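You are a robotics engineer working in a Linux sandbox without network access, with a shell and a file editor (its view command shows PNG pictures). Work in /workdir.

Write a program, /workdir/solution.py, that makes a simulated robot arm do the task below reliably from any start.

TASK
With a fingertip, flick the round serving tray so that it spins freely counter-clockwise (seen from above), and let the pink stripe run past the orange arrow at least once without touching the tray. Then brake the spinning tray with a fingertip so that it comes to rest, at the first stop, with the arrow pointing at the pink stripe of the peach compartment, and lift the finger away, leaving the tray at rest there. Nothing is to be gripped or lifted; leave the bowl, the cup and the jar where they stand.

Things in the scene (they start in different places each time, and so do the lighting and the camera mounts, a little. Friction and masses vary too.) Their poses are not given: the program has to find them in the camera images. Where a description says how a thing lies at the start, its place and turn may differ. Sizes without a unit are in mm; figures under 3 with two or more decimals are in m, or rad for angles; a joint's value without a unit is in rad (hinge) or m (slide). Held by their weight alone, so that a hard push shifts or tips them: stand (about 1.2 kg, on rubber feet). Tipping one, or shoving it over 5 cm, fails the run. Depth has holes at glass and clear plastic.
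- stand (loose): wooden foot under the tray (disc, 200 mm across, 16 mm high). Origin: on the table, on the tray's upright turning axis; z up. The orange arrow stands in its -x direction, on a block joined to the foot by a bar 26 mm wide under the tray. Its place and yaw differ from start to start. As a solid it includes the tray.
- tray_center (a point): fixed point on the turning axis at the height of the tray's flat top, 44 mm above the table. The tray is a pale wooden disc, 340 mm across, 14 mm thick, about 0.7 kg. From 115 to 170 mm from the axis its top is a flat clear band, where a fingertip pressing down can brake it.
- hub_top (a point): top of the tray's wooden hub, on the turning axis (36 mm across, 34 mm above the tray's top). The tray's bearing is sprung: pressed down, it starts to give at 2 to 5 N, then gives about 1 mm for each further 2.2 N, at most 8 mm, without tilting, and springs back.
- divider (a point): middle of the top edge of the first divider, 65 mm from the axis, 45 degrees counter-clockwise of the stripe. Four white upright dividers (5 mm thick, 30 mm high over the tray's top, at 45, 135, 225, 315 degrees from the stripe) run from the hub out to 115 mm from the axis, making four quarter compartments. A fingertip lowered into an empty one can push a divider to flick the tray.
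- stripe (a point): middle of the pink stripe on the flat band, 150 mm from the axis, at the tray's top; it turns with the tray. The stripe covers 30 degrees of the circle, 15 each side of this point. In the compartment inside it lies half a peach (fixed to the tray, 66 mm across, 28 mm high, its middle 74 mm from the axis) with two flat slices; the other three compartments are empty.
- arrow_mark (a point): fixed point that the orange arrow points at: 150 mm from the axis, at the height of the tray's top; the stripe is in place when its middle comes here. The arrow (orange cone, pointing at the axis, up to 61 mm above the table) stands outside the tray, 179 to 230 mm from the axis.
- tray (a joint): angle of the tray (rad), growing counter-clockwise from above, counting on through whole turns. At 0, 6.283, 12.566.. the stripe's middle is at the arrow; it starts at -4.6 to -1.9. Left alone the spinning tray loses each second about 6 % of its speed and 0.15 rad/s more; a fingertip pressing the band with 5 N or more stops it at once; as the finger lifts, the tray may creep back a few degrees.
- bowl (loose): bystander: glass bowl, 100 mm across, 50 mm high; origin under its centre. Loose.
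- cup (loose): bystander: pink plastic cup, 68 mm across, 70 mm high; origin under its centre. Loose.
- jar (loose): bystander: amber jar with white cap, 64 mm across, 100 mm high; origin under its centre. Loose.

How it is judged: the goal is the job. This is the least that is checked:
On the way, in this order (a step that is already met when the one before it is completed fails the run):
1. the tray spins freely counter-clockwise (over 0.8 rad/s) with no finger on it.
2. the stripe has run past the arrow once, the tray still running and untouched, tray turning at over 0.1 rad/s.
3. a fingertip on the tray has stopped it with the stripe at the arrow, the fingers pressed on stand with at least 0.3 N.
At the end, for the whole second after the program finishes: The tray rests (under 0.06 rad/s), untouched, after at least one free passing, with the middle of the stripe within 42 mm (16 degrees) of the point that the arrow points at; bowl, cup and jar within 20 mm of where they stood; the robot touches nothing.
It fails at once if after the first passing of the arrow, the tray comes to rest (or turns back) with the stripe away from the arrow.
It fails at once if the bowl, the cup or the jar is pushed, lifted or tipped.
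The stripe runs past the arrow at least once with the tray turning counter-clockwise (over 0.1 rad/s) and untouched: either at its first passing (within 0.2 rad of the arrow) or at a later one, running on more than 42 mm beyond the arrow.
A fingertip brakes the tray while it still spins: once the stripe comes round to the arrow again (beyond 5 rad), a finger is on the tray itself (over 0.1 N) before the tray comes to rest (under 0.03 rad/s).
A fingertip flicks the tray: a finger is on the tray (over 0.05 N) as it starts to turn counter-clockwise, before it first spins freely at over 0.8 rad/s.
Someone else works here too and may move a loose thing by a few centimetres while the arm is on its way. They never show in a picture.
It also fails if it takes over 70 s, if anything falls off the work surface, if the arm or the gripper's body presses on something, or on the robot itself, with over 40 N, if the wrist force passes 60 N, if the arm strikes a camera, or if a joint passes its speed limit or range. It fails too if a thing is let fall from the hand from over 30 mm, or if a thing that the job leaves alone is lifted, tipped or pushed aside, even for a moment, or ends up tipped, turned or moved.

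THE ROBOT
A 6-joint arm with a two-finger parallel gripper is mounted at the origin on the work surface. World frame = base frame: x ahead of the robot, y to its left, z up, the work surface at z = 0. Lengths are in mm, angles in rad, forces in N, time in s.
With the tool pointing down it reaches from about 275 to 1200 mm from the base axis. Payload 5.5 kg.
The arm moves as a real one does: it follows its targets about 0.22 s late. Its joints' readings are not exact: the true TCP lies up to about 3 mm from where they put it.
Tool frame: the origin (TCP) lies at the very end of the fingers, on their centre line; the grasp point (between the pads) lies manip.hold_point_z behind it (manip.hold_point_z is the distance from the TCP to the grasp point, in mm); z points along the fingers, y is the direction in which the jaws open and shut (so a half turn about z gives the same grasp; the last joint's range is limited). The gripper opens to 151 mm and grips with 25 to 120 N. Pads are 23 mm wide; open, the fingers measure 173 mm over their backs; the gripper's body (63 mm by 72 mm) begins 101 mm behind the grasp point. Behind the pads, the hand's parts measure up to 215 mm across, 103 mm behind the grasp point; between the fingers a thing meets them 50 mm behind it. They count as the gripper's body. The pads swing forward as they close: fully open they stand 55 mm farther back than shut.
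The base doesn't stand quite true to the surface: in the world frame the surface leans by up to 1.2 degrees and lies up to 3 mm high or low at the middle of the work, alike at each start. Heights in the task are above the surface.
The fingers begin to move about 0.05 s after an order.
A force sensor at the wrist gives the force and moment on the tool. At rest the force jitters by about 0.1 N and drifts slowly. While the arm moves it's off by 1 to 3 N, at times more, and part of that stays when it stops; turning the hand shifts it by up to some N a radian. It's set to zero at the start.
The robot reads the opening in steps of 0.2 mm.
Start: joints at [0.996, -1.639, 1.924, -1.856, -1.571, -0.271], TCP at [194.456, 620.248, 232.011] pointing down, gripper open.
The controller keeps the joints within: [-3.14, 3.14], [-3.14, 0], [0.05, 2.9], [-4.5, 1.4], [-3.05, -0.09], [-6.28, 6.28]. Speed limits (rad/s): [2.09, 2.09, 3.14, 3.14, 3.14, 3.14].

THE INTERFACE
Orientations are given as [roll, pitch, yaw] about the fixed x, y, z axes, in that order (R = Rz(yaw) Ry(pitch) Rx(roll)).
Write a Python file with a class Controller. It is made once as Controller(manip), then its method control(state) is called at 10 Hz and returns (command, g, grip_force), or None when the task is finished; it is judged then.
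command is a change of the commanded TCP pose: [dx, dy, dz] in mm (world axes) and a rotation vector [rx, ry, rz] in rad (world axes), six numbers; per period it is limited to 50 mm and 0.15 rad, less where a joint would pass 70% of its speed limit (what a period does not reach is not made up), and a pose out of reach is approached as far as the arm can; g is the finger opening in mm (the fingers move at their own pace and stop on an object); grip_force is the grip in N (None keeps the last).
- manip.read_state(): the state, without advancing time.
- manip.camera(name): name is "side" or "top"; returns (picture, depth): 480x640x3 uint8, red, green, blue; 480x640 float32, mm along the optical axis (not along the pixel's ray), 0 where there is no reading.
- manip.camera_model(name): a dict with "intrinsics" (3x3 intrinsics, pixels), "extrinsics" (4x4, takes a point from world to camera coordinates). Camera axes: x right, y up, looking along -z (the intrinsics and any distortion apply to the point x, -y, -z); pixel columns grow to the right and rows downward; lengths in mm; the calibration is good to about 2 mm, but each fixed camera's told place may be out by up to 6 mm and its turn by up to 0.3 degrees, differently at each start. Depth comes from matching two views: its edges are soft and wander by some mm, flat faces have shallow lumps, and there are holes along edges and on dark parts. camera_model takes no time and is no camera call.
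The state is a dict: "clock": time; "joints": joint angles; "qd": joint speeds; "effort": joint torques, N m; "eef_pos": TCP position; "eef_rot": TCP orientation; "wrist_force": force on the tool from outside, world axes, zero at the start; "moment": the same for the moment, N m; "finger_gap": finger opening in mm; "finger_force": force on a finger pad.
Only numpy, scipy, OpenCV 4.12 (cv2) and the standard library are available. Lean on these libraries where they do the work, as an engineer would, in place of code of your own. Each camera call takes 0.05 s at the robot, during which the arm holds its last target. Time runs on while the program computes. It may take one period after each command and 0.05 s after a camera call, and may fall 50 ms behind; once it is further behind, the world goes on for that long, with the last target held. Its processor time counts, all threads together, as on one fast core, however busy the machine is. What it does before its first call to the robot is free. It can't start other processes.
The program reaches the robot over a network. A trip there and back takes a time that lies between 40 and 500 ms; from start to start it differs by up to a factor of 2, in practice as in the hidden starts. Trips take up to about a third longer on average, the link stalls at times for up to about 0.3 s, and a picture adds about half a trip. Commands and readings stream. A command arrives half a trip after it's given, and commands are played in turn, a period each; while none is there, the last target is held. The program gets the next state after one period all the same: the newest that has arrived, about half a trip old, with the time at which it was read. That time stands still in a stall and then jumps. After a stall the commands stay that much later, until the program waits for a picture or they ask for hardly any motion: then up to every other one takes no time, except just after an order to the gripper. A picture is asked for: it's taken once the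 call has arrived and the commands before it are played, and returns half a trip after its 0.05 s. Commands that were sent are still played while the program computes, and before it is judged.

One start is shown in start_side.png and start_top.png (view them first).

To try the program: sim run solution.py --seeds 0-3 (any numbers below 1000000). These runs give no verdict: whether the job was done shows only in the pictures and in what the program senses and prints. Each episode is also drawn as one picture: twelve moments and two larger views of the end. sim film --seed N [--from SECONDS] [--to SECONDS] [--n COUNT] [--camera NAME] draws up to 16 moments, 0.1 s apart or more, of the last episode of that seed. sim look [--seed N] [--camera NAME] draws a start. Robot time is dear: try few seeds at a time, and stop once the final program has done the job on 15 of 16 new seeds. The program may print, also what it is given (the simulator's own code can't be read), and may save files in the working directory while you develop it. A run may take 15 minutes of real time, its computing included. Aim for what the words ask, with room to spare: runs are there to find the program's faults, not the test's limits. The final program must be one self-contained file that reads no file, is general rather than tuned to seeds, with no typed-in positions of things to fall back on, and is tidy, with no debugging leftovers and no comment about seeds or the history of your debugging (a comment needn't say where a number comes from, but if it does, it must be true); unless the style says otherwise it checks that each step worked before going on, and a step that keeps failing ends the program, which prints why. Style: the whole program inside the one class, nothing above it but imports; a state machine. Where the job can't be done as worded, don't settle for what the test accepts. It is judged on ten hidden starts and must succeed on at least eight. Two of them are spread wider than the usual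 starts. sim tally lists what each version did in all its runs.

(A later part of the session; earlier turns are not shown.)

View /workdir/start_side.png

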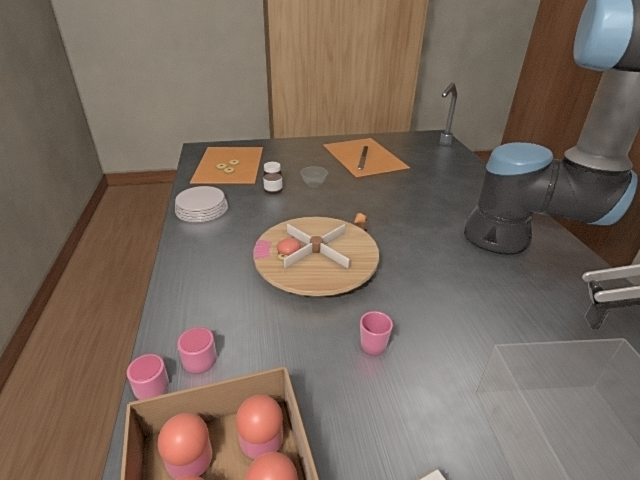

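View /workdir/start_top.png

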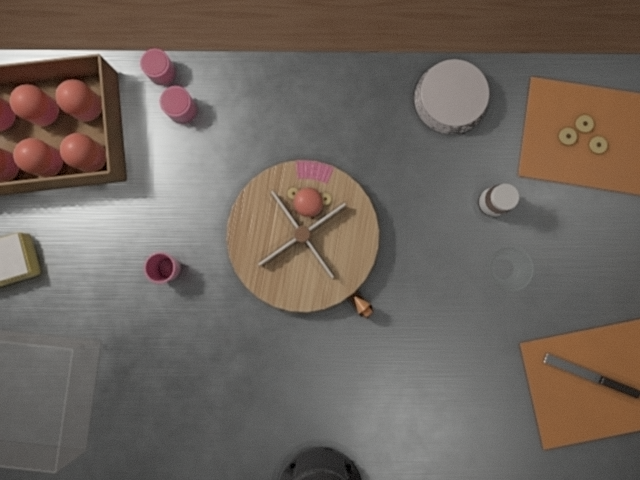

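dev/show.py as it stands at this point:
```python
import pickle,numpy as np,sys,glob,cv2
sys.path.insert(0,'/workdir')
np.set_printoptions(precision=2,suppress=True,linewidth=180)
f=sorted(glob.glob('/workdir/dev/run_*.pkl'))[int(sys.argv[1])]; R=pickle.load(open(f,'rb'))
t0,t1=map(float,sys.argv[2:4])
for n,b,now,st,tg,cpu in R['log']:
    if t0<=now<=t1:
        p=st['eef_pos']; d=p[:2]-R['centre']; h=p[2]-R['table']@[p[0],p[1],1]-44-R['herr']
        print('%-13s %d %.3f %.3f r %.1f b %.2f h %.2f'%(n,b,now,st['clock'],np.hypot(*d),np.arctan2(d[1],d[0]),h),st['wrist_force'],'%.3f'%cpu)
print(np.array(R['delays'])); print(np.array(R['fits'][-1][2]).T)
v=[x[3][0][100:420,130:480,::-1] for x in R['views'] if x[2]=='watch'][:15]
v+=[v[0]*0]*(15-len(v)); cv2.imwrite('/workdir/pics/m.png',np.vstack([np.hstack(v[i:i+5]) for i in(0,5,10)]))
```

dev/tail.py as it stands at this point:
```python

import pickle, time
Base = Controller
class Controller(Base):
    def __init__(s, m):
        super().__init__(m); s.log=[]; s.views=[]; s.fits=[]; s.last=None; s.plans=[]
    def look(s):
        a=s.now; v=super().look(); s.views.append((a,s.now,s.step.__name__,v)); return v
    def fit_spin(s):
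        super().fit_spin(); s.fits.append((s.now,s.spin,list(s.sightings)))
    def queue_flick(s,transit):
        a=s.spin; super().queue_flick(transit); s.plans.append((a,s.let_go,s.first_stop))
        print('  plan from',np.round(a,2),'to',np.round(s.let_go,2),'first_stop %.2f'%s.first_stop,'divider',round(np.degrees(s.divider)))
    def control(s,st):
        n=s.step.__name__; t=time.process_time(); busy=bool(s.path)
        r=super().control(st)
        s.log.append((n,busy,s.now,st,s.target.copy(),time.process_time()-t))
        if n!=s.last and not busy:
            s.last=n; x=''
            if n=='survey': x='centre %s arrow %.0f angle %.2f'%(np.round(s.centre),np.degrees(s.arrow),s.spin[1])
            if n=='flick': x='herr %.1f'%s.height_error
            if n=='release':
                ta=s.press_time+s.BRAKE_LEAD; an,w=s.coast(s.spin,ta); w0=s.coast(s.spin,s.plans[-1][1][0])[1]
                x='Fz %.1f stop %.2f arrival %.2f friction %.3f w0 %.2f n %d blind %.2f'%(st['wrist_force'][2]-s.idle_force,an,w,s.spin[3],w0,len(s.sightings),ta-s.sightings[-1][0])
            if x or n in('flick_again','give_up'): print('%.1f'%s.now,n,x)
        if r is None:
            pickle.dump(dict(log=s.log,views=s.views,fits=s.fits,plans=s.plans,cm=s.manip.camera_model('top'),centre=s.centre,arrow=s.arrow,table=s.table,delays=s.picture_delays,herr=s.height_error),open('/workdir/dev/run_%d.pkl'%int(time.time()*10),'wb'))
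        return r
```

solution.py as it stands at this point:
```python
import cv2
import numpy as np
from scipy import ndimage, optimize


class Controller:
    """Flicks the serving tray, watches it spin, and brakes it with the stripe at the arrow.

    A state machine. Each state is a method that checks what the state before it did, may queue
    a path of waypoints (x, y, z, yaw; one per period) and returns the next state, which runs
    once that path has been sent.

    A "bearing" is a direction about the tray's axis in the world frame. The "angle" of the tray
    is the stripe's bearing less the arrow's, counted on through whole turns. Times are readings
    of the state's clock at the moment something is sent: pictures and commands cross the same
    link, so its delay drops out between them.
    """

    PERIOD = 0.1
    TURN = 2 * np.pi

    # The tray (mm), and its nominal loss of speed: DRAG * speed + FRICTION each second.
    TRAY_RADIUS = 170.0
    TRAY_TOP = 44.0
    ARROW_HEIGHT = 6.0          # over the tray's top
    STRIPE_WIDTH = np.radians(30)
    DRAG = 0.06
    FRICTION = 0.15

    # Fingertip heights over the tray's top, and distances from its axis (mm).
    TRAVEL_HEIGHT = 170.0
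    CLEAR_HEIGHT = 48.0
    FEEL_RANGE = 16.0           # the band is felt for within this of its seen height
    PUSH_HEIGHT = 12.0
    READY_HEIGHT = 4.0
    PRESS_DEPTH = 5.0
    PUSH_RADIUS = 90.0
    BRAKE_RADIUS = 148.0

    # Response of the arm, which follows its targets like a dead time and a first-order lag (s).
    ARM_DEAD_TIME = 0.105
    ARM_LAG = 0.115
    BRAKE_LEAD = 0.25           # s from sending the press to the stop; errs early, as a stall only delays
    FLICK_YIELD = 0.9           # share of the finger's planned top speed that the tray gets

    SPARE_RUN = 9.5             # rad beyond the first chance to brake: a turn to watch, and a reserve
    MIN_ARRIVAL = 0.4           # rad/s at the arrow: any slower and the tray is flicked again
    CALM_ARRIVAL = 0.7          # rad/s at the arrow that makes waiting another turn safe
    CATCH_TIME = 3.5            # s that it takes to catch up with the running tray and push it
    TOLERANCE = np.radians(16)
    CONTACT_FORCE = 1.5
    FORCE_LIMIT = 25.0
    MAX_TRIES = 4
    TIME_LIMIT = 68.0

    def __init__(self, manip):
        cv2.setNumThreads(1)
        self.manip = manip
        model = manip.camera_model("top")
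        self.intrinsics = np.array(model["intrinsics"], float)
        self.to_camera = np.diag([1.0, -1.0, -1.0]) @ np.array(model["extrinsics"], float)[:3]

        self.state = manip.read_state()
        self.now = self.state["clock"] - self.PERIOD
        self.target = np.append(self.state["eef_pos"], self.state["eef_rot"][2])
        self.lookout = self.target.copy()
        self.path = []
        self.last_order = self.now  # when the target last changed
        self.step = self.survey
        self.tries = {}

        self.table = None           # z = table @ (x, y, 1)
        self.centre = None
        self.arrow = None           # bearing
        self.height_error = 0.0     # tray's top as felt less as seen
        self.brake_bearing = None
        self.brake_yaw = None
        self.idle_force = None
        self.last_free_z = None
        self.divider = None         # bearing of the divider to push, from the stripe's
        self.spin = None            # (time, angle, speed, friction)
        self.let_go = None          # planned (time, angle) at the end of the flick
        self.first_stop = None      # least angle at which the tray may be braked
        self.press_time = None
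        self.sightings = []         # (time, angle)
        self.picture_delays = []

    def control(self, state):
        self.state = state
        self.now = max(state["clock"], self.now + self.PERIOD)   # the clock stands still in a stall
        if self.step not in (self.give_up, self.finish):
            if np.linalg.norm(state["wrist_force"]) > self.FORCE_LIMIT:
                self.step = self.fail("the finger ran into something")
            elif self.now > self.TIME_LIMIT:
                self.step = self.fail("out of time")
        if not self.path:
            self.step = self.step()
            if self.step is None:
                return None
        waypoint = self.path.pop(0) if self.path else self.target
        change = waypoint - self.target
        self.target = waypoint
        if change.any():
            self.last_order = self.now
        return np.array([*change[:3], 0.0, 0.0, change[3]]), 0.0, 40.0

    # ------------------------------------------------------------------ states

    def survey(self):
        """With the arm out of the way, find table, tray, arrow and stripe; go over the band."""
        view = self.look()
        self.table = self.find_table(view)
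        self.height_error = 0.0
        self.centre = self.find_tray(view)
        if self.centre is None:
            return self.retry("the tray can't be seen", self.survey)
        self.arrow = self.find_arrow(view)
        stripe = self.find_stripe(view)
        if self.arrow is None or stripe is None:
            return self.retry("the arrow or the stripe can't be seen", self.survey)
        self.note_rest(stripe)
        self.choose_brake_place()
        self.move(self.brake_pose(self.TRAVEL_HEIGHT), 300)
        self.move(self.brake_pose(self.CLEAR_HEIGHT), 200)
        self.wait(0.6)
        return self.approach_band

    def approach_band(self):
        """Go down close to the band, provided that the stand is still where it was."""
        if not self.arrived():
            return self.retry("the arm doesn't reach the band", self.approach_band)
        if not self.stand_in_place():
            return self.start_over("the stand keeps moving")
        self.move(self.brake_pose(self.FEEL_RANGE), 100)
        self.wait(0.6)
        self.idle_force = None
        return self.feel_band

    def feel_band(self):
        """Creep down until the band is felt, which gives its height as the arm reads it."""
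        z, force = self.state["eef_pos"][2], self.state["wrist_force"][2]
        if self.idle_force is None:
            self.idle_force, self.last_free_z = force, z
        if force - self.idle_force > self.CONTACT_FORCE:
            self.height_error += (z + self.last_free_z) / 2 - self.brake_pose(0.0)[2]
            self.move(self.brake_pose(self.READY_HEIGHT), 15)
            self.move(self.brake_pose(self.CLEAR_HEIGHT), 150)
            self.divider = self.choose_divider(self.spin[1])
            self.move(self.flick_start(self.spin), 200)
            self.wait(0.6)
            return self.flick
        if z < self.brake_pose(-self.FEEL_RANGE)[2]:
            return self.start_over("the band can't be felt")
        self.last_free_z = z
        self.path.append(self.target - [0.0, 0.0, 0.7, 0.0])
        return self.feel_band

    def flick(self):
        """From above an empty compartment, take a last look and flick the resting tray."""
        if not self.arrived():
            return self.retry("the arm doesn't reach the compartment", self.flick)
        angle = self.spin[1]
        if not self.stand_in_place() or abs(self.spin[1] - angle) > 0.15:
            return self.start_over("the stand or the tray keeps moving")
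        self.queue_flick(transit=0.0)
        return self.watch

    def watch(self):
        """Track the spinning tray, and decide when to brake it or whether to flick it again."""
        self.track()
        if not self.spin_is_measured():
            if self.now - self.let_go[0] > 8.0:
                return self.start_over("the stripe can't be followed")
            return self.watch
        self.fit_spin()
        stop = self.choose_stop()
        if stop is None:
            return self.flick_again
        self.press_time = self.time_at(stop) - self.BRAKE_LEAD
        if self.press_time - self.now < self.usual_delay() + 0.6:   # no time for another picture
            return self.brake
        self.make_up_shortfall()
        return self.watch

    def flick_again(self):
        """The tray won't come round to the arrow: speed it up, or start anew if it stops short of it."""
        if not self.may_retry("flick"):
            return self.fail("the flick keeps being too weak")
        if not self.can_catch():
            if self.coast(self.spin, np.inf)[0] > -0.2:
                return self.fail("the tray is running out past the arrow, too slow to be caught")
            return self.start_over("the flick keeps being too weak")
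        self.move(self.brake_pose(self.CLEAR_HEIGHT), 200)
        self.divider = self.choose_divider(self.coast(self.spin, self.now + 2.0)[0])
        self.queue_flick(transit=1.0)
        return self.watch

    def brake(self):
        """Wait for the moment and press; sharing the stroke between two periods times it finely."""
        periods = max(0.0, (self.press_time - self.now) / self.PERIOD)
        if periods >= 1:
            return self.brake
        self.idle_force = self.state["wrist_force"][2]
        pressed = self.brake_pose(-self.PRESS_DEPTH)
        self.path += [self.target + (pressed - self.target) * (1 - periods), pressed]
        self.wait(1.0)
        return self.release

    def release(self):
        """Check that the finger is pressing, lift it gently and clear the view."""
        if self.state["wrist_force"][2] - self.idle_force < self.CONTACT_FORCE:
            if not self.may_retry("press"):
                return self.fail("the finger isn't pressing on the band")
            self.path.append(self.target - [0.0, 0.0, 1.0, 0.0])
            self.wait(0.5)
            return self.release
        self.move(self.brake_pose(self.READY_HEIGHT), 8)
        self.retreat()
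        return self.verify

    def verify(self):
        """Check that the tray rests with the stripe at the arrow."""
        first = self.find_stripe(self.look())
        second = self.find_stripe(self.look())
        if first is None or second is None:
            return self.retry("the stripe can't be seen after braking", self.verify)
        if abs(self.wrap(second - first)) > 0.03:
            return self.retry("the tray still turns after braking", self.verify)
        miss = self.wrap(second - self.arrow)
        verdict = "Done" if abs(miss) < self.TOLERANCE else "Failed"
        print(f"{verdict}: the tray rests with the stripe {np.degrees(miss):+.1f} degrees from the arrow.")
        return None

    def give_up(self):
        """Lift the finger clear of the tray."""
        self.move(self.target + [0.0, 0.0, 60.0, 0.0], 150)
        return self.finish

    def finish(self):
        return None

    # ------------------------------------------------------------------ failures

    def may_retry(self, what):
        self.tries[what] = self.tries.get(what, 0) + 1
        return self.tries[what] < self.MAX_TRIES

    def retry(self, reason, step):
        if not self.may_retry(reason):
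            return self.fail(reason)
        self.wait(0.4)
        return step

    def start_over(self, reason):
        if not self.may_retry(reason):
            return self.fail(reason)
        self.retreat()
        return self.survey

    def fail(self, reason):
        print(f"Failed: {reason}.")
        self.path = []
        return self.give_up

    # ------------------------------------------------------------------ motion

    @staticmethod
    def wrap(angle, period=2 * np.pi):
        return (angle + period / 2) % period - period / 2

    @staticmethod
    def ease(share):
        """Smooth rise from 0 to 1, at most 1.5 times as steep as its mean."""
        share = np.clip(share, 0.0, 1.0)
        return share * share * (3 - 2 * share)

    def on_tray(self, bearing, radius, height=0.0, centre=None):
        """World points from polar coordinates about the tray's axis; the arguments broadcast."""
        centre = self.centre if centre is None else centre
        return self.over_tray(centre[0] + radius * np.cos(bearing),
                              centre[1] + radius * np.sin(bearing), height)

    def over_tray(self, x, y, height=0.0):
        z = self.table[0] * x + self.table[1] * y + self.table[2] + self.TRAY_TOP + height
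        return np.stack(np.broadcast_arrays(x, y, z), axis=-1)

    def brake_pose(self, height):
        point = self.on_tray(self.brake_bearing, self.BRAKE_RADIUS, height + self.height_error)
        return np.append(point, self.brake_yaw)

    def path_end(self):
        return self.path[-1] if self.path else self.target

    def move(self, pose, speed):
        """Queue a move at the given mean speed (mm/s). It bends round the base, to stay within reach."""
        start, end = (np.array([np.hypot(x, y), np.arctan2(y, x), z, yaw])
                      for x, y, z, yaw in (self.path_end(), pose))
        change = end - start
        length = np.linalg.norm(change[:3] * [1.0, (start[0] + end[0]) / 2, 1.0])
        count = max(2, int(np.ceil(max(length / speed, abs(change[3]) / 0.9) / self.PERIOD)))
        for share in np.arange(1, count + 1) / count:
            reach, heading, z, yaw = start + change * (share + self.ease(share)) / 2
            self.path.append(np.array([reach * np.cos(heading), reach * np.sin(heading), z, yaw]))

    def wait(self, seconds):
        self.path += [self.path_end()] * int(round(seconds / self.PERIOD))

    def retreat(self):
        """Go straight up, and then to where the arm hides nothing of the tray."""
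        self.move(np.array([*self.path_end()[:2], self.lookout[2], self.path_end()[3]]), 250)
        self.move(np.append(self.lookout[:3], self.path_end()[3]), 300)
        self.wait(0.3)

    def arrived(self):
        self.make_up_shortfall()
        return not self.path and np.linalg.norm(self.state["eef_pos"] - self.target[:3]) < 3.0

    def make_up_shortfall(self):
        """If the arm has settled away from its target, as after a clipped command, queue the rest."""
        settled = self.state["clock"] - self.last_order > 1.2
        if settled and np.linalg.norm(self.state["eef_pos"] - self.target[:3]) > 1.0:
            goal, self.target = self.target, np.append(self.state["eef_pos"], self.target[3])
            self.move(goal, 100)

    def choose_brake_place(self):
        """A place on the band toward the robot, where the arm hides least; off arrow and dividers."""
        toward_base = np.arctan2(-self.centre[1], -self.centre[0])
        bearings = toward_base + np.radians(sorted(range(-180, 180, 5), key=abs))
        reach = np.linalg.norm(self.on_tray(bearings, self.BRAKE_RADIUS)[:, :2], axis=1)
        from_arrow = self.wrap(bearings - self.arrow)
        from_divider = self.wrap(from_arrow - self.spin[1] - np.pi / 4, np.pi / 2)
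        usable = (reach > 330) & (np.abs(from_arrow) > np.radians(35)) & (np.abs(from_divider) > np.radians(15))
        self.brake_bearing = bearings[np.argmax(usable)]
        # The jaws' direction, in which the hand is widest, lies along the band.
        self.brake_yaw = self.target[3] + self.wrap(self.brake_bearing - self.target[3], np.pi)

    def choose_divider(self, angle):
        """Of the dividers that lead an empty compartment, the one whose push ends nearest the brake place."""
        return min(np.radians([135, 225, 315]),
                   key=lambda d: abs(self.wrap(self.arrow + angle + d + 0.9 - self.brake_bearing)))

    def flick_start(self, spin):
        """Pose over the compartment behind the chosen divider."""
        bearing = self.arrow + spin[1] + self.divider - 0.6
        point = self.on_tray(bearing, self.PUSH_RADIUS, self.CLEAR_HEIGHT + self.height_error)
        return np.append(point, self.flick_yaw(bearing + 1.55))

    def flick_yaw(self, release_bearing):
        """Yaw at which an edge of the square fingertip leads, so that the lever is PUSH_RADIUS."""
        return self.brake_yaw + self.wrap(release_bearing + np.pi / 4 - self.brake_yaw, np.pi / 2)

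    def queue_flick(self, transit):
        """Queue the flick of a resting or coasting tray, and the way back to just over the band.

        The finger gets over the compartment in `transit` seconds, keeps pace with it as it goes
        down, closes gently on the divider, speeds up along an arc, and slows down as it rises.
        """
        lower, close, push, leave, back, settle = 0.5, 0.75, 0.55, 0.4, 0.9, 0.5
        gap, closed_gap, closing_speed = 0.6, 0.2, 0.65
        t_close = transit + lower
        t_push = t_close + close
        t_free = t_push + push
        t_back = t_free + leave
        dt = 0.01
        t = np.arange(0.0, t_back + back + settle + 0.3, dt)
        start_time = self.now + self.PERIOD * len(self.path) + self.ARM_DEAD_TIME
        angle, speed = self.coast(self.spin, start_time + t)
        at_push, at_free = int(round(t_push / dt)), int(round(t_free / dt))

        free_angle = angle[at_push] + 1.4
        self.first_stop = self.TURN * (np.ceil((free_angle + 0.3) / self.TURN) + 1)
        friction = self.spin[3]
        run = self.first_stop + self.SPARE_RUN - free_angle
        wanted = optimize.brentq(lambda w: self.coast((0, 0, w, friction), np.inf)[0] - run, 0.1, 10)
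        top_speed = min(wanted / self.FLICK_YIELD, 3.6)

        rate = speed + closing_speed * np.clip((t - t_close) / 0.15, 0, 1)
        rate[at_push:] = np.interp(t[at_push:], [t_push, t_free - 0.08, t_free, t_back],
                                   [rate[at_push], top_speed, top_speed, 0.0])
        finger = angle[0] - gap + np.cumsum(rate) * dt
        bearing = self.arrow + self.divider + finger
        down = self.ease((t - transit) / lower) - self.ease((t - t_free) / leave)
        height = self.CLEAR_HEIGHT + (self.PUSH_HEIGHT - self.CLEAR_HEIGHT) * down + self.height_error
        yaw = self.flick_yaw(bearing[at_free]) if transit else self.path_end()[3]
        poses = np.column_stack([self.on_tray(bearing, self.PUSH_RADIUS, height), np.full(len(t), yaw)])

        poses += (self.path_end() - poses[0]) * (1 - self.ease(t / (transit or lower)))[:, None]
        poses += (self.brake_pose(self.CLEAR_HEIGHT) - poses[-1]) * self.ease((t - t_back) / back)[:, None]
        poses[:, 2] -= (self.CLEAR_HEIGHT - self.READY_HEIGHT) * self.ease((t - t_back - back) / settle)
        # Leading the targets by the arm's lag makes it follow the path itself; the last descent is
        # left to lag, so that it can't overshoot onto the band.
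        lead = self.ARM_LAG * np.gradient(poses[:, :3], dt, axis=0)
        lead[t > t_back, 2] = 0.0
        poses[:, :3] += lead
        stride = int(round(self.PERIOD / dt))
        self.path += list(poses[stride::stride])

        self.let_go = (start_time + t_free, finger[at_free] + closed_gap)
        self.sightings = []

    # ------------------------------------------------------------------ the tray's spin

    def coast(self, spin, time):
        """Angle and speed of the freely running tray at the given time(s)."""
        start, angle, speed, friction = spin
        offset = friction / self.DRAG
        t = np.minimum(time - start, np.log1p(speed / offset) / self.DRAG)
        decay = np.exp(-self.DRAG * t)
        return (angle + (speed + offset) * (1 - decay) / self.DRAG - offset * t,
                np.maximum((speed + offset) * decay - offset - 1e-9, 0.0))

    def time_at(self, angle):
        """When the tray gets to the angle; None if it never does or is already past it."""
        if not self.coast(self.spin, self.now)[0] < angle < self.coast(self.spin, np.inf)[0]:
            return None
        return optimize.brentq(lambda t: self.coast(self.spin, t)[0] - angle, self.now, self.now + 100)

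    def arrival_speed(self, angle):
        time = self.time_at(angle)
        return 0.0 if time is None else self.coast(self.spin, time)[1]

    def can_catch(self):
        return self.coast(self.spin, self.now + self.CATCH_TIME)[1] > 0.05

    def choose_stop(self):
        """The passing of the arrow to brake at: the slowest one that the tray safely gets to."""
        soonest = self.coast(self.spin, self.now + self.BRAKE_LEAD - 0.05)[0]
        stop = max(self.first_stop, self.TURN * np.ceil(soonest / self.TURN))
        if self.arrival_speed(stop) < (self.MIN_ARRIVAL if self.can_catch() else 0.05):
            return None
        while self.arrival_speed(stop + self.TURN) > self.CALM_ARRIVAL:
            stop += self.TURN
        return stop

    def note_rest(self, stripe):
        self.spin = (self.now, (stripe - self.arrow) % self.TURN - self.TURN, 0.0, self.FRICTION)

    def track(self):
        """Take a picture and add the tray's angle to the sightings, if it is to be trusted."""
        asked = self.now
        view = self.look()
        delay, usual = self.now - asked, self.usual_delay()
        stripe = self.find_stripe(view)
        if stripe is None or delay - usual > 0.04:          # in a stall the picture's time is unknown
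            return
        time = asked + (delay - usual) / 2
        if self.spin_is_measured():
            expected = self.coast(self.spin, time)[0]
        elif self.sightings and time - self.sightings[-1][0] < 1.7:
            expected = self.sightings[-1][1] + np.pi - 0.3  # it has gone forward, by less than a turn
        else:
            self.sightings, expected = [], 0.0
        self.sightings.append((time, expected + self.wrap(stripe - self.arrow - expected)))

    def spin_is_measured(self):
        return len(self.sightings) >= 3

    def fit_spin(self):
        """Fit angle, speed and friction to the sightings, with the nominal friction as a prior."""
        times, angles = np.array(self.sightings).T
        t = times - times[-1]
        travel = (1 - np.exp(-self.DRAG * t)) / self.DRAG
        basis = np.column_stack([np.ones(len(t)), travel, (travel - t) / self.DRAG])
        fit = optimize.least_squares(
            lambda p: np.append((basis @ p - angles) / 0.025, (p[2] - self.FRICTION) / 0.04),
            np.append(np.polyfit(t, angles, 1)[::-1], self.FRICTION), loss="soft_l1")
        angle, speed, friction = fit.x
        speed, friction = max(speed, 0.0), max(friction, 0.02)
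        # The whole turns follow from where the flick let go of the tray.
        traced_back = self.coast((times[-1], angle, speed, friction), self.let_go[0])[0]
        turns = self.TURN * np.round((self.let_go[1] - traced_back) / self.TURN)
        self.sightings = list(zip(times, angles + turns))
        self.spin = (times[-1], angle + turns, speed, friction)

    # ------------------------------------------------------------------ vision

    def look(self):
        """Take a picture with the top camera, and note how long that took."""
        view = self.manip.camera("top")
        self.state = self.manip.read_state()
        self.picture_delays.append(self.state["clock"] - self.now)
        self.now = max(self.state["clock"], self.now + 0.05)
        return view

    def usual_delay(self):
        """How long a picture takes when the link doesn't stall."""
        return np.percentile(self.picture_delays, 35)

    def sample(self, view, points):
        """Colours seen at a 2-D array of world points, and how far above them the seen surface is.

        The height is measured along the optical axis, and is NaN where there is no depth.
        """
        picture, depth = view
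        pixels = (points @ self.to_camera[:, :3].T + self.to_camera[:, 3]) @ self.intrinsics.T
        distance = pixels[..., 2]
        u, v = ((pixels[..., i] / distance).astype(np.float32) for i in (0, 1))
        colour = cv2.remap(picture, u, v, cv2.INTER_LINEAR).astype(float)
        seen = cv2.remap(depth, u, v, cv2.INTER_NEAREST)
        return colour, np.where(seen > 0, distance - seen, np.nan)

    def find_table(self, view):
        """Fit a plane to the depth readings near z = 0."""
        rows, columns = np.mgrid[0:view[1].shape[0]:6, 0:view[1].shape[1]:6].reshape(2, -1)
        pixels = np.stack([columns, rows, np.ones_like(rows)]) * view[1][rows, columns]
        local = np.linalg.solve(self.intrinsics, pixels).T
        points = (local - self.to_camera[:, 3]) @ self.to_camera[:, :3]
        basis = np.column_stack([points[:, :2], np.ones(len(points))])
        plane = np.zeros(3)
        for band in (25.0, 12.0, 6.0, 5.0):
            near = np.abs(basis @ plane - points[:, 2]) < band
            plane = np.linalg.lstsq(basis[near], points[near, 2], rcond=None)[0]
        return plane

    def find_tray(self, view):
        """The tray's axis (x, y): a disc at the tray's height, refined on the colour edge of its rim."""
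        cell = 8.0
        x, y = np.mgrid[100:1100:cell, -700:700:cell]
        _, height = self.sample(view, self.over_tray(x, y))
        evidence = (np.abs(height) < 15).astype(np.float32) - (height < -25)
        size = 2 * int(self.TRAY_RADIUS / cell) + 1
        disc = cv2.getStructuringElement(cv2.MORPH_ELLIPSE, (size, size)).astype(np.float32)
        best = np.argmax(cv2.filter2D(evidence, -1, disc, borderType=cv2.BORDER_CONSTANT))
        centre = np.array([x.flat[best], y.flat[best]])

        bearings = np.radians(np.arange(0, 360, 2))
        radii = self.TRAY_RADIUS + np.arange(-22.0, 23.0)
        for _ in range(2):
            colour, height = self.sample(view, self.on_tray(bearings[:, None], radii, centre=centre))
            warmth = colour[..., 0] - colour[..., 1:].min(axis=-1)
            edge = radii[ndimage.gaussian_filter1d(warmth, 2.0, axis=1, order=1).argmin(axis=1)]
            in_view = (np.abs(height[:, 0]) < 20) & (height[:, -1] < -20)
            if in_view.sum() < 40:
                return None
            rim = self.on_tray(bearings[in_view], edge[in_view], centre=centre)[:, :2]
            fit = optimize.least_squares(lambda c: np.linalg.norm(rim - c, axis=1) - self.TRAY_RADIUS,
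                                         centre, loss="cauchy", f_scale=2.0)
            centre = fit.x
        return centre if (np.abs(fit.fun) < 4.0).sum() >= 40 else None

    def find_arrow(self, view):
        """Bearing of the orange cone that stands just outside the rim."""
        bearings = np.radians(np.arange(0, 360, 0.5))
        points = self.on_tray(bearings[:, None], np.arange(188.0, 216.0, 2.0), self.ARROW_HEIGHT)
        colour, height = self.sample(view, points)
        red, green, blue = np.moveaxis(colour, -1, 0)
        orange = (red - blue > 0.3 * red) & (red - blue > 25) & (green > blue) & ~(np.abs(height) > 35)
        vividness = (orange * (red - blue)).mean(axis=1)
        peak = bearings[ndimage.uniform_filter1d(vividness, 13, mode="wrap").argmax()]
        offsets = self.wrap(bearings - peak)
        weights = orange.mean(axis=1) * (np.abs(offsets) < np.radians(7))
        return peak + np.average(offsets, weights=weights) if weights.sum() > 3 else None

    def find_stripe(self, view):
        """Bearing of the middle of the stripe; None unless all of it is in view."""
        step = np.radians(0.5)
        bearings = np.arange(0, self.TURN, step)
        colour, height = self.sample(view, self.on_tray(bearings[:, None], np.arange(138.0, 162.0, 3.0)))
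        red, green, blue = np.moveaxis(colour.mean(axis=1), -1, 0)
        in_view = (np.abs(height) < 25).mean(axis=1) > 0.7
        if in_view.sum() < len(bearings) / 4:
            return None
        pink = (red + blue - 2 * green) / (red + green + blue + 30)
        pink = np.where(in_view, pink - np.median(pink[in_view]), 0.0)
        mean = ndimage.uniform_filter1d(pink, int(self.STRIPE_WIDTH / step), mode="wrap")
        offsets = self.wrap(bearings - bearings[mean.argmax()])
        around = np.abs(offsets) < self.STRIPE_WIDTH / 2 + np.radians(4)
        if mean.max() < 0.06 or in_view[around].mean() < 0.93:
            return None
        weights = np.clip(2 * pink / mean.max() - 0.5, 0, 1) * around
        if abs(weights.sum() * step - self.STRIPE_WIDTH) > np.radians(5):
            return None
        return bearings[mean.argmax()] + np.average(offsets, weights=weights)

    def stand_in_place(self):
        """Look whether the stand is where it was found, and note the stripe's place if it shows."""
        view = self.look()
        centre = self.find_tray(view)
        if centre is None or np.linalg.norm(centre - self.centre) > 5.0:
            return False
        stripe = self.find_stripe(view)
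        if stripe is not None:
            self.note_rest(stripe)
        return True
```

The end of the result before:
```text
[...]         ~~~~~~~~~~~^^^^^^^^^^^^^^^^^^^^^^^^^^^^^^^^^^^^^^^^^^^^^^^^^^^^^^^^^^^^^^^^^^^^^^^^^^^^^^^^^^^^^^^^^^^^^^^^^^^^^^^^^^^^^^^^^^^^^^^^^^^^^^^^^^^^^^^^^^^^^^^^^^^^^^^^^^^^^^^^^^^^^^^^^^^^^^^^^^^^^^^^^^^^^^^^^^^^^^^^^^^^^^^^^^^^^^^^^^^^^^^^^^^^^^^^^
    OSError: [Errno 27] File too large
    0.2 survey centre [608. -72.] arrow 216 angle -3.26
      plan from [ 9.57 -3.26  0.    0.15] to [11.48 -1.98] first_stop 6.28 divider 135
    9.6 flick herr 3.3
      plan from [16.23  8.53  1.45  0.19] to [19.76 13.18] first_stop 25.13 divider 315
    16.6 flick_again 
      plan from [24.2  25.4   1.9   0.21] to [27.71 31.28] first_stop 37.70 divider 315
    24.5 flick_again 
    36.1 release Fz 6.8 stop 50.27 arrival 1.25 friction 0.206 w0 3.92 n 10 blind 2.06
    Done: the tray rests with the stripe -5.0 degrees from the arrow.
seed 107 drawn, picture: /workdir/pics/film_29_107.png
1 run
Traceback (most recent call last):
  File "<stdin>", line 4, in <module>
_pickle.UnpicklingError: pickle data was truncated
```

```bash
cd /workdir; rm -f $(ls dev/run_*.pkl | tail -1); python3 - <<'E'
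s=open('solution.py').read()
def rep(a,b):
    global s
    assert s.count(a)==1,(s.count(a),a); s=s.replace(a,b)
def between(a,b,new):
    global s
    i=s.index(a); j=s.index(b,i); s=s[:i]+new+s[j:]
between("    FLICK_YIELD =","    MIN_ARRIVAL","\n    FLICK_SPEED = 3.8           # rad/s of the finger: enough for a spare turn to watch the tray\n")
rep("CALM_ARRIVAL = 0.7          # rad/s at the arrow that makes waiting another turn safe","CALM_ARRIVAL = 0.55         # rad/s at the arrow, at the worst, that allows waiting another turn")
between("        friction = self.spin[3]\n        run","        rate = speed","\n")
rep("[rate[at_push], top_speed, top_speed, 0.0]","[rate[at_push], self.FLICK_SPEED, self.FLICK_SPEED, 0.0]")
rep("angle[at_push] + 1.4","angle[at_push] + 1.5")
rep("bearing + 1.55","bearing + 1.65")
rep("self.sightings[-1][0] < 1.7","self.sightings[-1][0] < 1.5")
rep("        self.let_go = None ","        self.friction_prior = None  # what was known of the friction at the flick\n        self.friction_doubt = None  # standard deviation of the fitted friction\n        self.let_go = None ")
rep("        self.let_go = (start_time","        self.friction_prior = self.spin[3]\n        self.let_go = (start_time")
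rep("with the nominal friction as a prior","with a loose prior on the friction")
rep("(p[2] - self.FRICTION) / 0.04","(p[2] - self.friction_prior) / 0.04")
rep("[::-1], self.FRICTION), loss","[::-1], self.friction_prior), loss")
rep("        angle, speed, friction = fit.x\n","        angle, speed, friction = fit.x\n        self.friction_doubt = np.sqrt(np.linalg.pinv(fit.jac.T @ fit.jac)[2, 2])\n")
between("    def time_at(","    def can_catch",'''    def time_at(self, spin, angle):
        """When the tray gets to the angle; None if it never does or is already past it."""
        if not self.coast(spin, self.now)[0] < angle < self.coast(spin, np.inf)[0]:
            return None
        return optimize.brentq(lambda t: self.coast(spin, t)[0] - angle, self.now, self.now + 100)

    def arrival_speed(self, spin, angle):
        time = self.time_at(spin, angle)
        return 0.0 if time is None else self.coast(spin, time)[1]

''')
rep("self.time_at(stop)","self.time_at(self.spin, stop)")
rep("self.arrival_speed(stop) <","self.arrival_speed(self.spin, stop) <")
rep("        while self.arrival_speed(stop + self.TURN)","        worst = (*self.spin[:3], self.spin[3] + 2 * self.friction_doubt)\n        while self.arrival_speed(worst, stop + self.TURN)")
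open('solution.py','w').write(s)
t=open('dev/tail.py').read()
t=t.replace("s.views.append((a,s.now,s.step.__name__,v))","s.views.append((a,s.now,s.step.__name__,None))").replace("'Fz %.1f stop","'Fz %.1f stop")
open('dev/tail.py','w').write(t)
E
sed -n '/def queue_flick/,/vision/p' solution.py; cat solution.py dev/tail.py > dev/logged.py; sim run dev/logged.py --seeds 107;  sim run dev/logged.py --seeds 6
```

```text
    def queue_flick(self, transit):
        """Queue the flick of a resting or coasting tray, and the way back to just over the band.

        The finger gets over the compartment in `transit` seconds, keeps pace with it as it goes
        down, closes gently on the divider, speeds up along an arc, and slows down as it rises.
        """
        lower, close, push, leave, back, settle = 0.5, 0.75, 0.55, 0.4, 0.9, 0.5
        gap, closed_gap, closing_speed = 0.6, 0.2, 0.65
        t_close = transit + lower
        t_push = t_close + close
        t_free = t_push + push
        t_back = t_free + leave
        dt = 0.01
        t = np.arange(0.0, t_back + back + settle + 0.3, dt)
        start_time = self.now + self.PERIOD * len(self.path) + self.ARM_DEAD_TIME
        angle, speed = self.coast(self.spin, start_time + t)
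        at_push, at_free = int(round(t_push / dt)), int(round(t_free / dt))

        free_angle = angle[at_push] + 1.5
        self.first_stop = self.TURN * (np.ceil((free_angle + 0.3) / self.TURN) + 1)

        rate = speed + closing_speed * np.clip((t - t_close) / 0.15, 0, 1)
        rate[at_push:] = np.interp(t[at_push:], [t_push, t_free - 0.08, t_free, t_back],
                                   [rate[at_push], self.FLICK_SPEED, self.FLICK_SPEED, 0.0])
        finger = angle[0] - gap + np.cumsum(rate) * dt
        bearing = self.arrow + self.divider + finger
        down = self.ease((t - transit) / lower) - self.ease((t - t_free) / leave)
        height = self.CLEAR_HEIGHT + (self.PUSH_HEIGHT - self.CLEAR_HEIGHT) * down + self.height_error
        yaw = self.flick_yaw(bearing[at_free]) if transit else self.path_end()[3]
        poses = np.column_stack([self.on_tray(bearing, self.PUSH_RADIUS, height), np.full(len(t), yaw)])

        poses += (self.path_end() - poses[0]) * (1 - self.ease(t / (transit or lower)))[:, None]
        poses += (self.brake_pose(self.CLEAR_HEIGHT) - poses[-1]) * self.ease((t - t_back) / back)[:, None]
        poses[:, 2] -= (self.CLEAR_HEIGHT - self.READY_HEIGHT) * self.ease((t - t_back - back) / settle)
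        # Leading the targets by the arm's lag makes it follow the path itself; the last descent is
        # left to lag, so that it can't overshoot onto the band.
        lead = self.ARM_LAG * np.gradient(poses[:, :3], dt, axis=0)
        lead[t > t_back, 2] = 0.0
        poses[:, :3] += lead
        stride = int(round(self.PERIOD / dt))
        self.path += list(poses[stride::stride])

        self.friction_prior = self.spin[3]
        self.let_go = (start_time + t_free, finger[at_free] + closed_gap)
        self.sightings = []

    # ------------------------------------------------------------------ the tray's spin

    def coast(self, spin, time):
        """Angle and speed of the freely running tray at the given time(s)."""
        start, angle, speed, friction = spin
        offset = friction / self.DRAG
        t = np.minimum(time - start, np.log1p(speed / offset) / self.DRAG)
        decay = np.exp(-self.DRAG * t)
        return (angle + (speed + offset) * (1 - decay) / self.DRAG - offset * t,
                np.maximum((speed + offset) * decay - offset - 1e-9, 0.0))

    def time_at(self, spin, angle):
        """When the tray gets to the angle; None if it never does or is already past it."""
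        if not self.coast(spin, self.now)[0] < angle < self.coast(spin, np.inf)[0]:
            return None
        return optimize.brentq(lambda t: self.coast(spin, t)[0] - angle, self.now, self.now + 100)

    def arrival_speed(self, spin, angle):
        time = self.time_at(spin, angle)
        return 0.0 if time is None else self.coast(spin, time)[1]

    def can_catch(self):
        return self.coast(self.spin, self.now + self.CATCH_TIME)[1] > 0.05

    def choose_stop(self):
        """The passing of the arrow to brake at: the slowest one that the tray safely gets to."""
        soonest = self.coast(self.spin, self.now + self.BRAKE_LEAD - 0.05)[0]
        stop = max(self.first_stop, self.TURN * np.ceil(soonest / self.TURN))
        if self.arrival_speed(self.spin, stop) < (self.MIN_ARRIVAL if self.can_catch() else 0.05):
            return None
        worst = (*self.spin[:3], self.spin[3] + 2 * self.friction_doubt)
        while self.arrival_speed(worst, stop + self.TURN) > self.CALM_ARRIVAL:
            stop += self.TURN
        return stop

    def note_rest(self, stripe):
        self.spin = (self.now, (stripe - self.arrow) % self.TURN - self.TURN, 0.0, self.FRICTION)

    def track(self):
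        """Take a picture and add the tray's angle to the sightings, if it is to be trusted."""
        asked = self.now
        view = self.look()
        delay, usual = self.now - asked, self.usual_delay()
        stripe = self.find_stripe(view)
        if stripe is None or delay - usual > 0.04:          # in a stall the picture's time is unknown
            return
        time = asked + (delay - usual) / 2
        if self.spin_is_measured():
            expected = self.coast(self.spin, time)[0]
        elif self.sightings and time - self.sightings[-1][0] < 1.5:
            expected = self.sightings[-1][1] + np.pi - 0.3  # it has gone forward, by less than a turn
        else:
            self.sightings, expected = [], 0.0
        self.sightings.append((time, expected + self.wrap(stripe - self.arrow - expected)))

    def spin_is_measured(self):
        return len(self.sightings) >= 3

    def fit_spin(self):
        """Fit angle, speed and friction to the sightings, with a loose prior on the friction."""
        times, angles = np.array(self.sightings).T
        t = times - times[-1]
        travel = (1 - np.exp(-self.DRAG * t)) / self.DRAG
        basis = np.column_stack([np.ones(len(t)), travel, (travel - t) / self.DRAG])
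        fit = optimize.least_squares(
            lambda p: np.append((basis @ p - angles) / 0.025, (p[2] - self.friction_prior) / 0.04),
            np.append(np.polyfit(t, angles, 1)[::-1], self.friction_prior), loss="soft_l1")
        angle, speed, friction = fit.x
        self.friction_doubt = np.sqrt(np.linalg.pinv(fit.jac.T @ fit.jac)[2, 2])
        speed, friction = max(speed, 0.0), max(friction, 0.02)
        # The whole turns follow from where the flick let go of the tray.
        traced_back = self.coast((times[-1], angle, speed, friction), self.let_go[0])[0]
        turns = self.TURN * np.round((self.let_go[1] - traced_back) / self.TURN)
        self.sightings = list(zip(times, angles + turns))
        self.spin = (times[-1], angle + turns, speed, friction)

    # ------------------------------------------------------------------ vision
seed 107: ran (25.59 s)
  peaks (forces smoothed over 0.04 s; joint_speed as a share of its limit): {'wrist_N': 7.92, 'joint_speed': 0.42}
  printed:
    0.2 survey centre [608. -72.] arrow 216 angle -3.26
      plan from [ 9.68 -3.26  0.    0.15] to [11.58 -1.85] first_stop 6.28 divider 135
    9.7 flick herr 3.3
    19.0 release Fz 6.5 stop 12.57 arrival 1.19 friction 0.197 w0 3.32 n 8 blind 1.79
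    Done: the tray rests with the stripe -4.9 degrees from the arrow.
seed 107 drawn, picture: /workdir/pics/film_30_107.png
1 run
seed 6: ran (28.06 s)
  peaks (forces smoothed over 0.04 s; joint_speed as a share of its limit): {'wrist_N': 6.59, 'joint_speed': 0.37}
  printed:
    0.2 survey centre [ 601. -119.] arrow 170 angle -1.93
      plan from [11.18 -1.93  0.    0.15] to [13.09 -0.52] first_stop 6.28 divider 315
    11.2 flick herr -1.5
    21.3 release Fz 5.6 stop 18.85 arrival 1.75 friction 0.124 w0 3.84 n 10 blind 1.30
    Done: the tray rests with the stripe +15.9 degrees from the arrow.
seed 6 drawn, picture: /workdir/pics/film_31_6.png
1 run
```

```bash
cd /workdir; sed -i '/^v=\[x/,$d' dev/show.py; python3 dev/show.py -1 18.3 21.4; python3 - <<'E'
import pickle,glob,numpy as np
np.set_printoptions(precision=3,suppress=True,linewidth=180)
from solution import Controller as C
R=pickle.load(open(sorted(glob.glob('dev/run_*.pkl'))[-1],'rb')); c=C.__new__(C)
s=np.array(R['fits'][-1][2]); print(s[:,1]-c.coast(R['fits'][-1][1],s[:,0])[0])
for t,sp,si in R['fits']: print(round(t,2),np.array(sp),len(si),'end',round(c.coast(sp,np.inf)[0],2))
E
```

```text
watch         0 18.342 18.100 r 148.0 b 2.34 h 4.00 [-0.32  0.04  0.2 ] 0.044
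watch         0 18.667 18.450 r 148.0 b 2.34 h 3.99 [-0.47 -0.03  0.15] 0.046
watch         0 18.992 18.775 r 148.0 b 2.34 h 4.00 [-0.4   0.12  0.07] 0.042
watch         0 19.317 19.075 r 148.0 b 2.34 h 3.99 [-0.39  0.05  0.09] 0.042
brake         0 19.417 19.408 r 148.0 b 2.34 h 3.99 [-0.45  0.13  0.25] 0.000
brake         0 19.517 19.500 r 148.0 b 2.34 h 3.99 [-0.4   0.18  0.1 ] 0.000
brake         0 19.617 19.608 r 148.0 b 2.34 h 4.00 [-0.34  0.02  0.07] 0.000
brake         0 19.717 19.708 r 148.0 b 2.34 h 3.99 [-0.39  0.08  0.05] 0.000
brake         0 19.817 19.817 r 148.0 b 2.34 h 4.00 [-0.43  0.07  0.07] 0.000
brake         0 19.917 19.900 r 148.0 b 2.34 h 4.00 [-0.46  0.08  0.13] 0.000
brake         0 20.017 20.017 r 148.0 b 2.34 h 3.99 [-0.46  0.14  0.24] 0.000
brake         0 20.117 20.117 r 148.0 b 2.34 h 4.00 [-0.46  0.05  0.15] 0.000
release       1 20.217 20.150 r 148.0 b 2.34 h 3.99 [-0.39  0.2   0.17] 0.000
release       1 20.317 20.150 r 148.0 b 2.34 h 3.99 [-0.39  0.2   0.17] 0.000
release       1 20.417 20.400 r 148.0 b 2.34 h 3.99 [-0.47  0.13  0.2 ] 0.000
release       1 20.517 20.508 r 147.9 b 2.34 h 3.56 [-0.59  0.16  0.75] 0.000
release       1 20.617 20.608 r 147.9 b 2.34 h 0.88 [-2.69 -2.18  0.82] 0.000
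release       1 20.717 20.717 r 147.9 b 2.34 h -2.11 [-0.31  1.77  3.56] 0.000
release       1 20.817 20.808 r 148.0 b 2.34 h -3.51 [-2.13  1.5   4.75] 0.000
release       1 20.917 20.900 r 148.0 b 2.34 h -4.22 [-2.46  1.85  5.37] 0.000
release       1 21.017 21.008 r 148.0 b 2.34 h -4.60 [-2.77  1.9   5.62] 0.000
release       1 21.117 21.108 r 148.0 b 2.34 h -4.74 [-2.7   1.98  5.78] 0.001
release       1 21.217 21.217 r 148.0 b 2.33 h -4.80 [-2.71  2.18  5.68] 0.000
release       0 21.317 21.317 r 148.0 b 2.33 h -4.83 [-2.67  2.15  5.79] 0.002
[0.17 0.28 0.32 0.31 0.24 0.22 0.24 0.24 0.22 0.29 0.22 0.23 0.22 0.22 0.22 0.22 0.28 0.19]
[[15.39 15.74 16.07 16.41 16.74 17.78 18.12 18.45 18.77 19.09]
 [ 6.96  7.97  8.99  9.93 10.82 13.47 14.26 15.02 15.71 16.39]]
[ 0.007 -0.023  0.029  0.002 -0.014 -0.006  0.002  0.01  -0.007  0.003]
16.31 [16.067  8.981  2.899  0.147] 3 end 25.41
16.65 [16.408  9.935  2.77   0.149] 4 end 25.07
16.97 [16.739 10.824  2.654  0.153] 5 end 24.74
17.36 [16.739 10.824  2.654  0.153] 5 end 24.74
17.68 [16.739 10.824  2.654  0.153] 5 end 24.74
18.02 [17.784 13.469  2.375  0.136] 6 end 25.98
18.34 [18.116 14.254  2.296  0.129] 7 end 26.49
18.67 [18.446 15.008  2.222  0.122] 8 end 26.99
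18.99 [18.771 15.712  2.133  0.126] 9 end 26.74
19.32 [19.092 16.387  2.057  0.124] 10 end 26.89
```

```bash
cd /workdir; cat dev/logged.py - > dev/spindown.py <<'E'

Logged = Controller
class Controller(Logged):
    def watch(s):
        s.track()
        if s.spin_is_measured():
            s.fit_spin()
            if s.coast(s.spin, s.now-0.5)[1] <= 0: return s.give_up
        return s.watch
E
sim run dev/spindown.py --seeds 107 | head -1;  sim run dev/spindown.py --seeds 6 | head -1; python3 - <<'E'
import pickle,glob,numpy as np
from scipy import optimize
np.set_printoptions(precision=3,suppress=True,linewidth=180)
from solution import Controller as C
for f in sorted(glob.glob('dev/run_*.pkl'))[-2:]:
    R=pickle.load(open(f,'rb')); c=C.__new__(C); s=np.array(R['fits'][-1][2])
    def r(p):
        c.DRAG=p[3]; return c.coast((s[0,0],*p[:3]),s[:,0])[0]-s[:,1]
    o=optimize.least_squares(r,[s[0,1],3,.15,.06],loss='soft_l1',f_scale=.02); print(o.x,len(s)); print(o.fun)
    c.DRAG=.06; print([(round(sp[2],2),round(sp[3],3),round(c.coast(sp,np.inf)[0],2)) for t,sp,_ in R['fits'][::2]].__repr__().replace('np.float64',''), s[-1])
E
```

```text
seed 107: ran (35.73 s)
seed 6: ran (34.62 s, 0.06 s of it while the program computed)
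[22.819  2.641  0.195  0.069] 58
[-0.007  0.006  0.015 -0.013  0.011 -0.006 -0.012  0.011  0.001 -0.003  0.005 -0.012  0.002 -0.002 -0.003 -0.003 -0.004  0.002  0.001  0.005  0.006  0.004  0.004  0.002  0.001
 -0.    -0.001 -0.    -0.001  0.    -0.001 -0.    -0.001 -0.    -0.001 -0.001 -0.    -0.     0.    -0.    -0.    -0.001 -0.    -0.    -0.001 -0.001 -0.    -0.    -0.    -0.
 -0.    -0.    -0.    -0.    -0.     0.    -0.    -0.   ]
[((2.21), (0.153), (17.31)), ((2.02), (0.165), (16.71)), ((1.82), (0.18), (16.08)), ((1.7), (0.197), (15.48)), ((1.7), (0.197), (15.48)), ((1.22), (0.21), (15.11)), ((1.04), (0.211), (15.09)), ((0.87), (0.21), (15.11)), ((0.71), (0.209), (15.12)), ((0.56), (0.208), (15.14)), ((0.42), (0.208), (15.14)), ((0.27), (0.208), (15.15)), ((0.15), (0.207), (15.16)), ((0.01), (0.206), (15.17)), (0.0, (0.205), (15.15)), (0.0, (0.203), (21.35)), (0.0, (0.201), (21.22)), (0.0, (0.196), (21.08)), (0.0, (0.19), (27.21)), (0.0, (0.183), (27.08)), (0.0, (0.175), (26.96)), (0.0, (0.165), (26.9)), (0.0, (0.156), (33.07)), (0.0, (0.146), (33.02)), (0.0, (0.136), (32.99)), (0.0, (0.127), (32.9)), (0.0, (0.118), (32.89)), (0.0, (0.108), (32.92)), (0.0, (0.1), (32.88)), (0.0, (0.091), (32.93)), (0.0, (0.088), (32.94))] [33.171 34.035]
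[13.24   3.069  0.137  0.053] 40
[-0.003  0.023 -0.031 -0.006  0.009  0.004 -0.003 -0.009  0.01   0.002  0.005  0.004 -0.    -0.011 -0.001  0.004 -0.003 -0.003  0.008 -0.008  0.001 -0.003 -0.001  0.001  0.
  0.002  0.004 -0.     0.001  0.003 -0.001  0.     0.    -0.001 -0.    -0.    -0.001 -0.001 -0.001 -0.001]
[((2.9), (0.147), (25.41)), ((2.65), (0.153), (24.74)), ((2.65), (0.153), (24.74)), ((2.3), (0.129), (26.49)), ((2.13), (0.126), (26.74)), ((1.98), (0.123), (26.93)), ((1.98), (0.123), (26.93)), ((1.66), (0.121), (27.09)), ((1.52), (0.12), (27.14)), ((1.38), (0.121), (27.08)), ((1.25), (0.122), (27.03)), ((1.13), (0.122), (27.0)), ((1.06), (0.123), (26.99)), ((1.06), (0.123), (26.99)), ((1.06), (0.123), (26.99)), ((1.06), (0.123), (26.99)), ((0.53), (0.125), (26.85)), ((0.42), (0.126), (26.82)), ((0.32), (0.127), (26.8)), ((0.23), (0.127), (26.78)), ((0.13), (0.127), (26.77)), ((0.04), (0.128), (26.76)), (0.0, (0.128), (26.74)), (0.0, (0.128), (32.97)), (0.0, (0.127), (32.87))] [32.104 33.004]
/workdir/solution.py:405: RuntimeWarning: invalid value encountered in log1p
  t = np.minimum(time - start, np.log1p(speed / offset) / self.DRAG)
```

```bash
cd /workdir; python3 - <<'E'
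s=open('solution.py').read()
def rep(a,b):
    global s
    assert s.count(a)==1,(s.count(a),a); s=s.replace(a,b)
def between(a,b,new):
    global s
    i=s.index(a); j=s.index(b,i); s=s[:i]+new+s[j:]
rep("BRAKE_LEAD = 0.25 ","BRAKE_LEAD = 0.27 ")
rep("MIN_ARRIVAL = 0.4 ","MIN_ARRIVAL = 0.3 ")
rep("CALM_ARRIVAL = 0.55 ","CALM_ARRIVAL = 0.4  ")
rep("# (time, angle, speed, friction)","# (time, angle, speed, friction, drag)")
rep("        self.friction_prior = None  # what was known of the friction at the flick\n        self.friction_doubt = None  # standard deviation of the fitted friction\n",
    "        self.loss_prior = None      # (friction, drag) as known at the flick\n        self.loss_doubt = None      # standard deviation of the fitted loss of speed, rad/s^2\n")
rep("self.friction_prior = self.spin[3]","self.loss_prior = self.spin[3:]")
rep("0.0, self.FRICTION)","0.0, self.FRICTION, self.DRAG)")
rep("worst = (*self.spin[:3], self.spin[3] + 2 * self.friction_doubt)","worst = (*self.spin[:3], self.spin[3] + 1.5 * self.loss_doubt, self.spin[4])")
between("    def coast(self","    def time_at",'''    @staticmethod
    def coast(spin, time):
        """Angle and speed of the freely running tray at the given time(s)."""
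        start, angle, speed, friction, drag = spin
        offset = friction / drag
        t = np.minimum(time - start, np.log1p(speed / offset) / drag)
        decay = np.exp(-drag * t)
        return (angle + (speed + offset) * (1 - decay) / drag - offset * t,
                np.maximum((speed + offset) * decay - offset, 0.0))

''')
between("    def fit_spin","    # ------------------------------------------------------------------ vision",'''    def fit_spin(self):
        """Fit angle, speed, friction and drag to the sightings, with priors on the last two."""
        times, angles = np.array(self.sightings).T

        def misfit(guess):
            return np.append((self.coast((times[-1], *guess), times)[0] - angles) / 0.018,
                             (guess[2:] - self.loss_prior) / [0.04, 0.007])

        last_speed = (angles[-1] - angles[-3]) / (times[-1] - times[-3])
        fit = optimize.least_squares(misfit, [angles[-1], max(last_speed, 0.01), *self.loss_prior],
                                     bounds=([-np.inf, 0.0, 0.02, 0.02], np.inf), x_scale=[1, 1, 0.5, 0.2],
                                     loss="soft_l1", ftol=1e-4, max_nfev=20)
        loss = np.array([0.0, 0.0, 1.0, 1.3])               # at 1.3 rad/s, typical of the last turn
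        self.loss_doubt = np.sqrt(loss @ np.linalg.pinv(fit.jac.T @ fit.jac) @ loss)
        # The whole turns follow from where the flick let go of the tray.
        traced_back = self.coast((times[-1], *fit.x), self.let_go[0])[0]
        turns = self.TURN * np.round((self.let_go[1] - traced_back) / self.TURN)
        self.sightings = list(zip(times, angles + turns))
        self.spin = (times[-1], fit.x[0] + turns, *fit.x[1:])

''')
open('solution.py','w').write(s)
E
OPENBLAS_NUM_THREADS=1 python3 - <<'E'
import pickle,glob,numpy as np,time
np.set_printoptions(precision=3,suppress=True,linewidth=180)
from solution import Controller as C
for f in sorted(glob.glob('dev/run_*.pkl'))[-2:]:
    R=pickle.load(open(f,'rb')); c=C.__new__(C); S=[si for t,sp,si in R['fits'] if sp[2]>0.1][-1]; A=np.array(S)
    c.loss_prior=(.15,.06); c.let_go=R['plans'][0][1]; c.first_stop=2*np.pi
    for n in range(3,len(S)+1,2):
        c.sightings=S[:n]; t=time.process_time(); c.fit_spin(); c.now=S[n-1][0]+.23; st=c.choose_stop(); t=time.process_time()-t
        k=np.searchsorted(A[:,0],A[n-1,0]+2); err=c.coast(c.spin,A[k,0])[0]-A[k,1] if k<len(A) else np.nan
        print(n,np.array(c.spin),'doubt %.3f end %.2f err2s %.3f cpu %.3f'%(c.loss_doubt,c.coast(c.spin,np.inf)[0],err,t),st)
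c.sightings=[(15,-3.2),(15.3,-3.201),(15.6,-3.2)]; c.let_go=(13,-1.9); c.fit_spin(); c.now=15.9; print(c.spin,c.choose_stop(),c.can_catch())
E
```

```text
3 [14.74   7.007  2.207  0.155  0.06 ] doubt 0.040 end 17.16 err2s 0.316 cpu 0.021 12.566370614359172
5 [15.35   8.287  2.009  0.172  0.061] doubt 0.035 end 16.35 err2s 0.192 cpu 0.011 12.566370614359172
7 [15.971  9.463  1.811  0.182  0.062] doubt 0.022 end 15.93 err2s 0.145 cpu 0.015 12.566370614359172
9 [17.842 12.233  1.215  0.207  0.062] doubt 0.008 end 15.11 err2s -0.012 cpu 0.021 None
11 [18.462 12.932  1.042  0.208  0.062] doubt 0.006 end 15.10 err2s -0.020 cpu 0.018 None
13 [19.103 13.549  0.874  0.207  0.062] doubt 0.005 end 15.13 err2s -0.014 cpu 0.017 None
15 [19.737 14.055  0.714  0.206  0.062] doubt 0.004 end 15.14 err2s -0.019 cpu 0.020 None
17 [20.354 14.452  0.565  0.204  0.063] doubt 0.003 end 15.15 err2s nan cpu 0.026 None
19 [20.971 14.756  0.421  0.204  0.063] doubt 0.002 end 15.16 err2s nan cpu 0.022 None
21 [21.6   14.977  0.279  0.204  0.063] doubt 0.002 end 15.16 err2s nan cpu 0.028 None
23 [22.2   15.111  0.153  0.202  0.064] doubt 0.001 end 15.17 err2s nan cpu 0.030 None
3 [16.067  8.983  2.9    0.146  0.06 ] doubt 0.041 end 25.57 err2s 0.023 cpu 0.010 18.84955592153876
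5 [16.739 10.823  2.651  0.155  0.06 ] doubt 0.039 end 24.56 err2s -0.123 cpu 0.013 18.84955592153876
7 [18.116 14.256  2.303  0.128  0.058] doubt 0.021 end 26.74 err2s -0.022 cpu 0.016 18.84955592153876
9 [18.771 15.713  2.136  0.127  0.058] doubt 0.016 end 26.79 err2s -0.021 cpu 0.016 25.132741228718345
11 [19.41  17.031  1.982  0.126  0.058] doubt 0.012 end 26.89 err2s -0.014 cpu 0.014 25.132741228718345
13 [20.812 19.588  1.662  0.124  0.059] doubt 0.008 end 27.03 err2s 0.006 cpu 0.021 25.132741228718345
15 [21.472 20.641  1.521  0.123  0.059] doubt 0.007 end 27.07 err2s 0.032 cpu 0.019 25.132741228718345
17 [22.119 21.575  1.383  0.125  0.058] doubt 0.006 end 26.99 err2s 0.083 cpu 0.021 25.132741228718345
19 [22.767 22.421  1.247  0.129  0.057] doubt 0.006 end 26.89 err2s 0.047 cpu 0.019 25.132741228718345
21 [23.408 23.179  1.121  0.13   0.056] doubt 0.005 end 26.86 err2s 0.039 cpu 0.019 25.132741228718345
23 [26.463 25.716  0.564  0.136  0.053] doubt 0.002 end 26.74 err2s 0.013 cpu 0.026 None
25 [27.114 26.044  0.455  0.137  0.053] doubt 0.001 end 26.72 err2s 0.002 cpu 0.023 None
27 [27.774 26.307  0.35   0.137  0.053] doubt 0.001 end 26.72 err2s nan cpu 0.020 None
29 [28.408 26.499  0.253  0.137  0.053] doubt 0.001 end 26.72 err2s nan cpu 0.020 None
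31 [29.067 26.633  0.156  0.137  0.053] doubt 0.000 end 26.72 err2s nan cpu 0.024 None
(np.float64(15.6), np.float64(-3.1907606850625894), np.float64(8.012615029193295e-11), np.float64(0.1396924536338044), np.float64(0.05999103785020231)) None False
```

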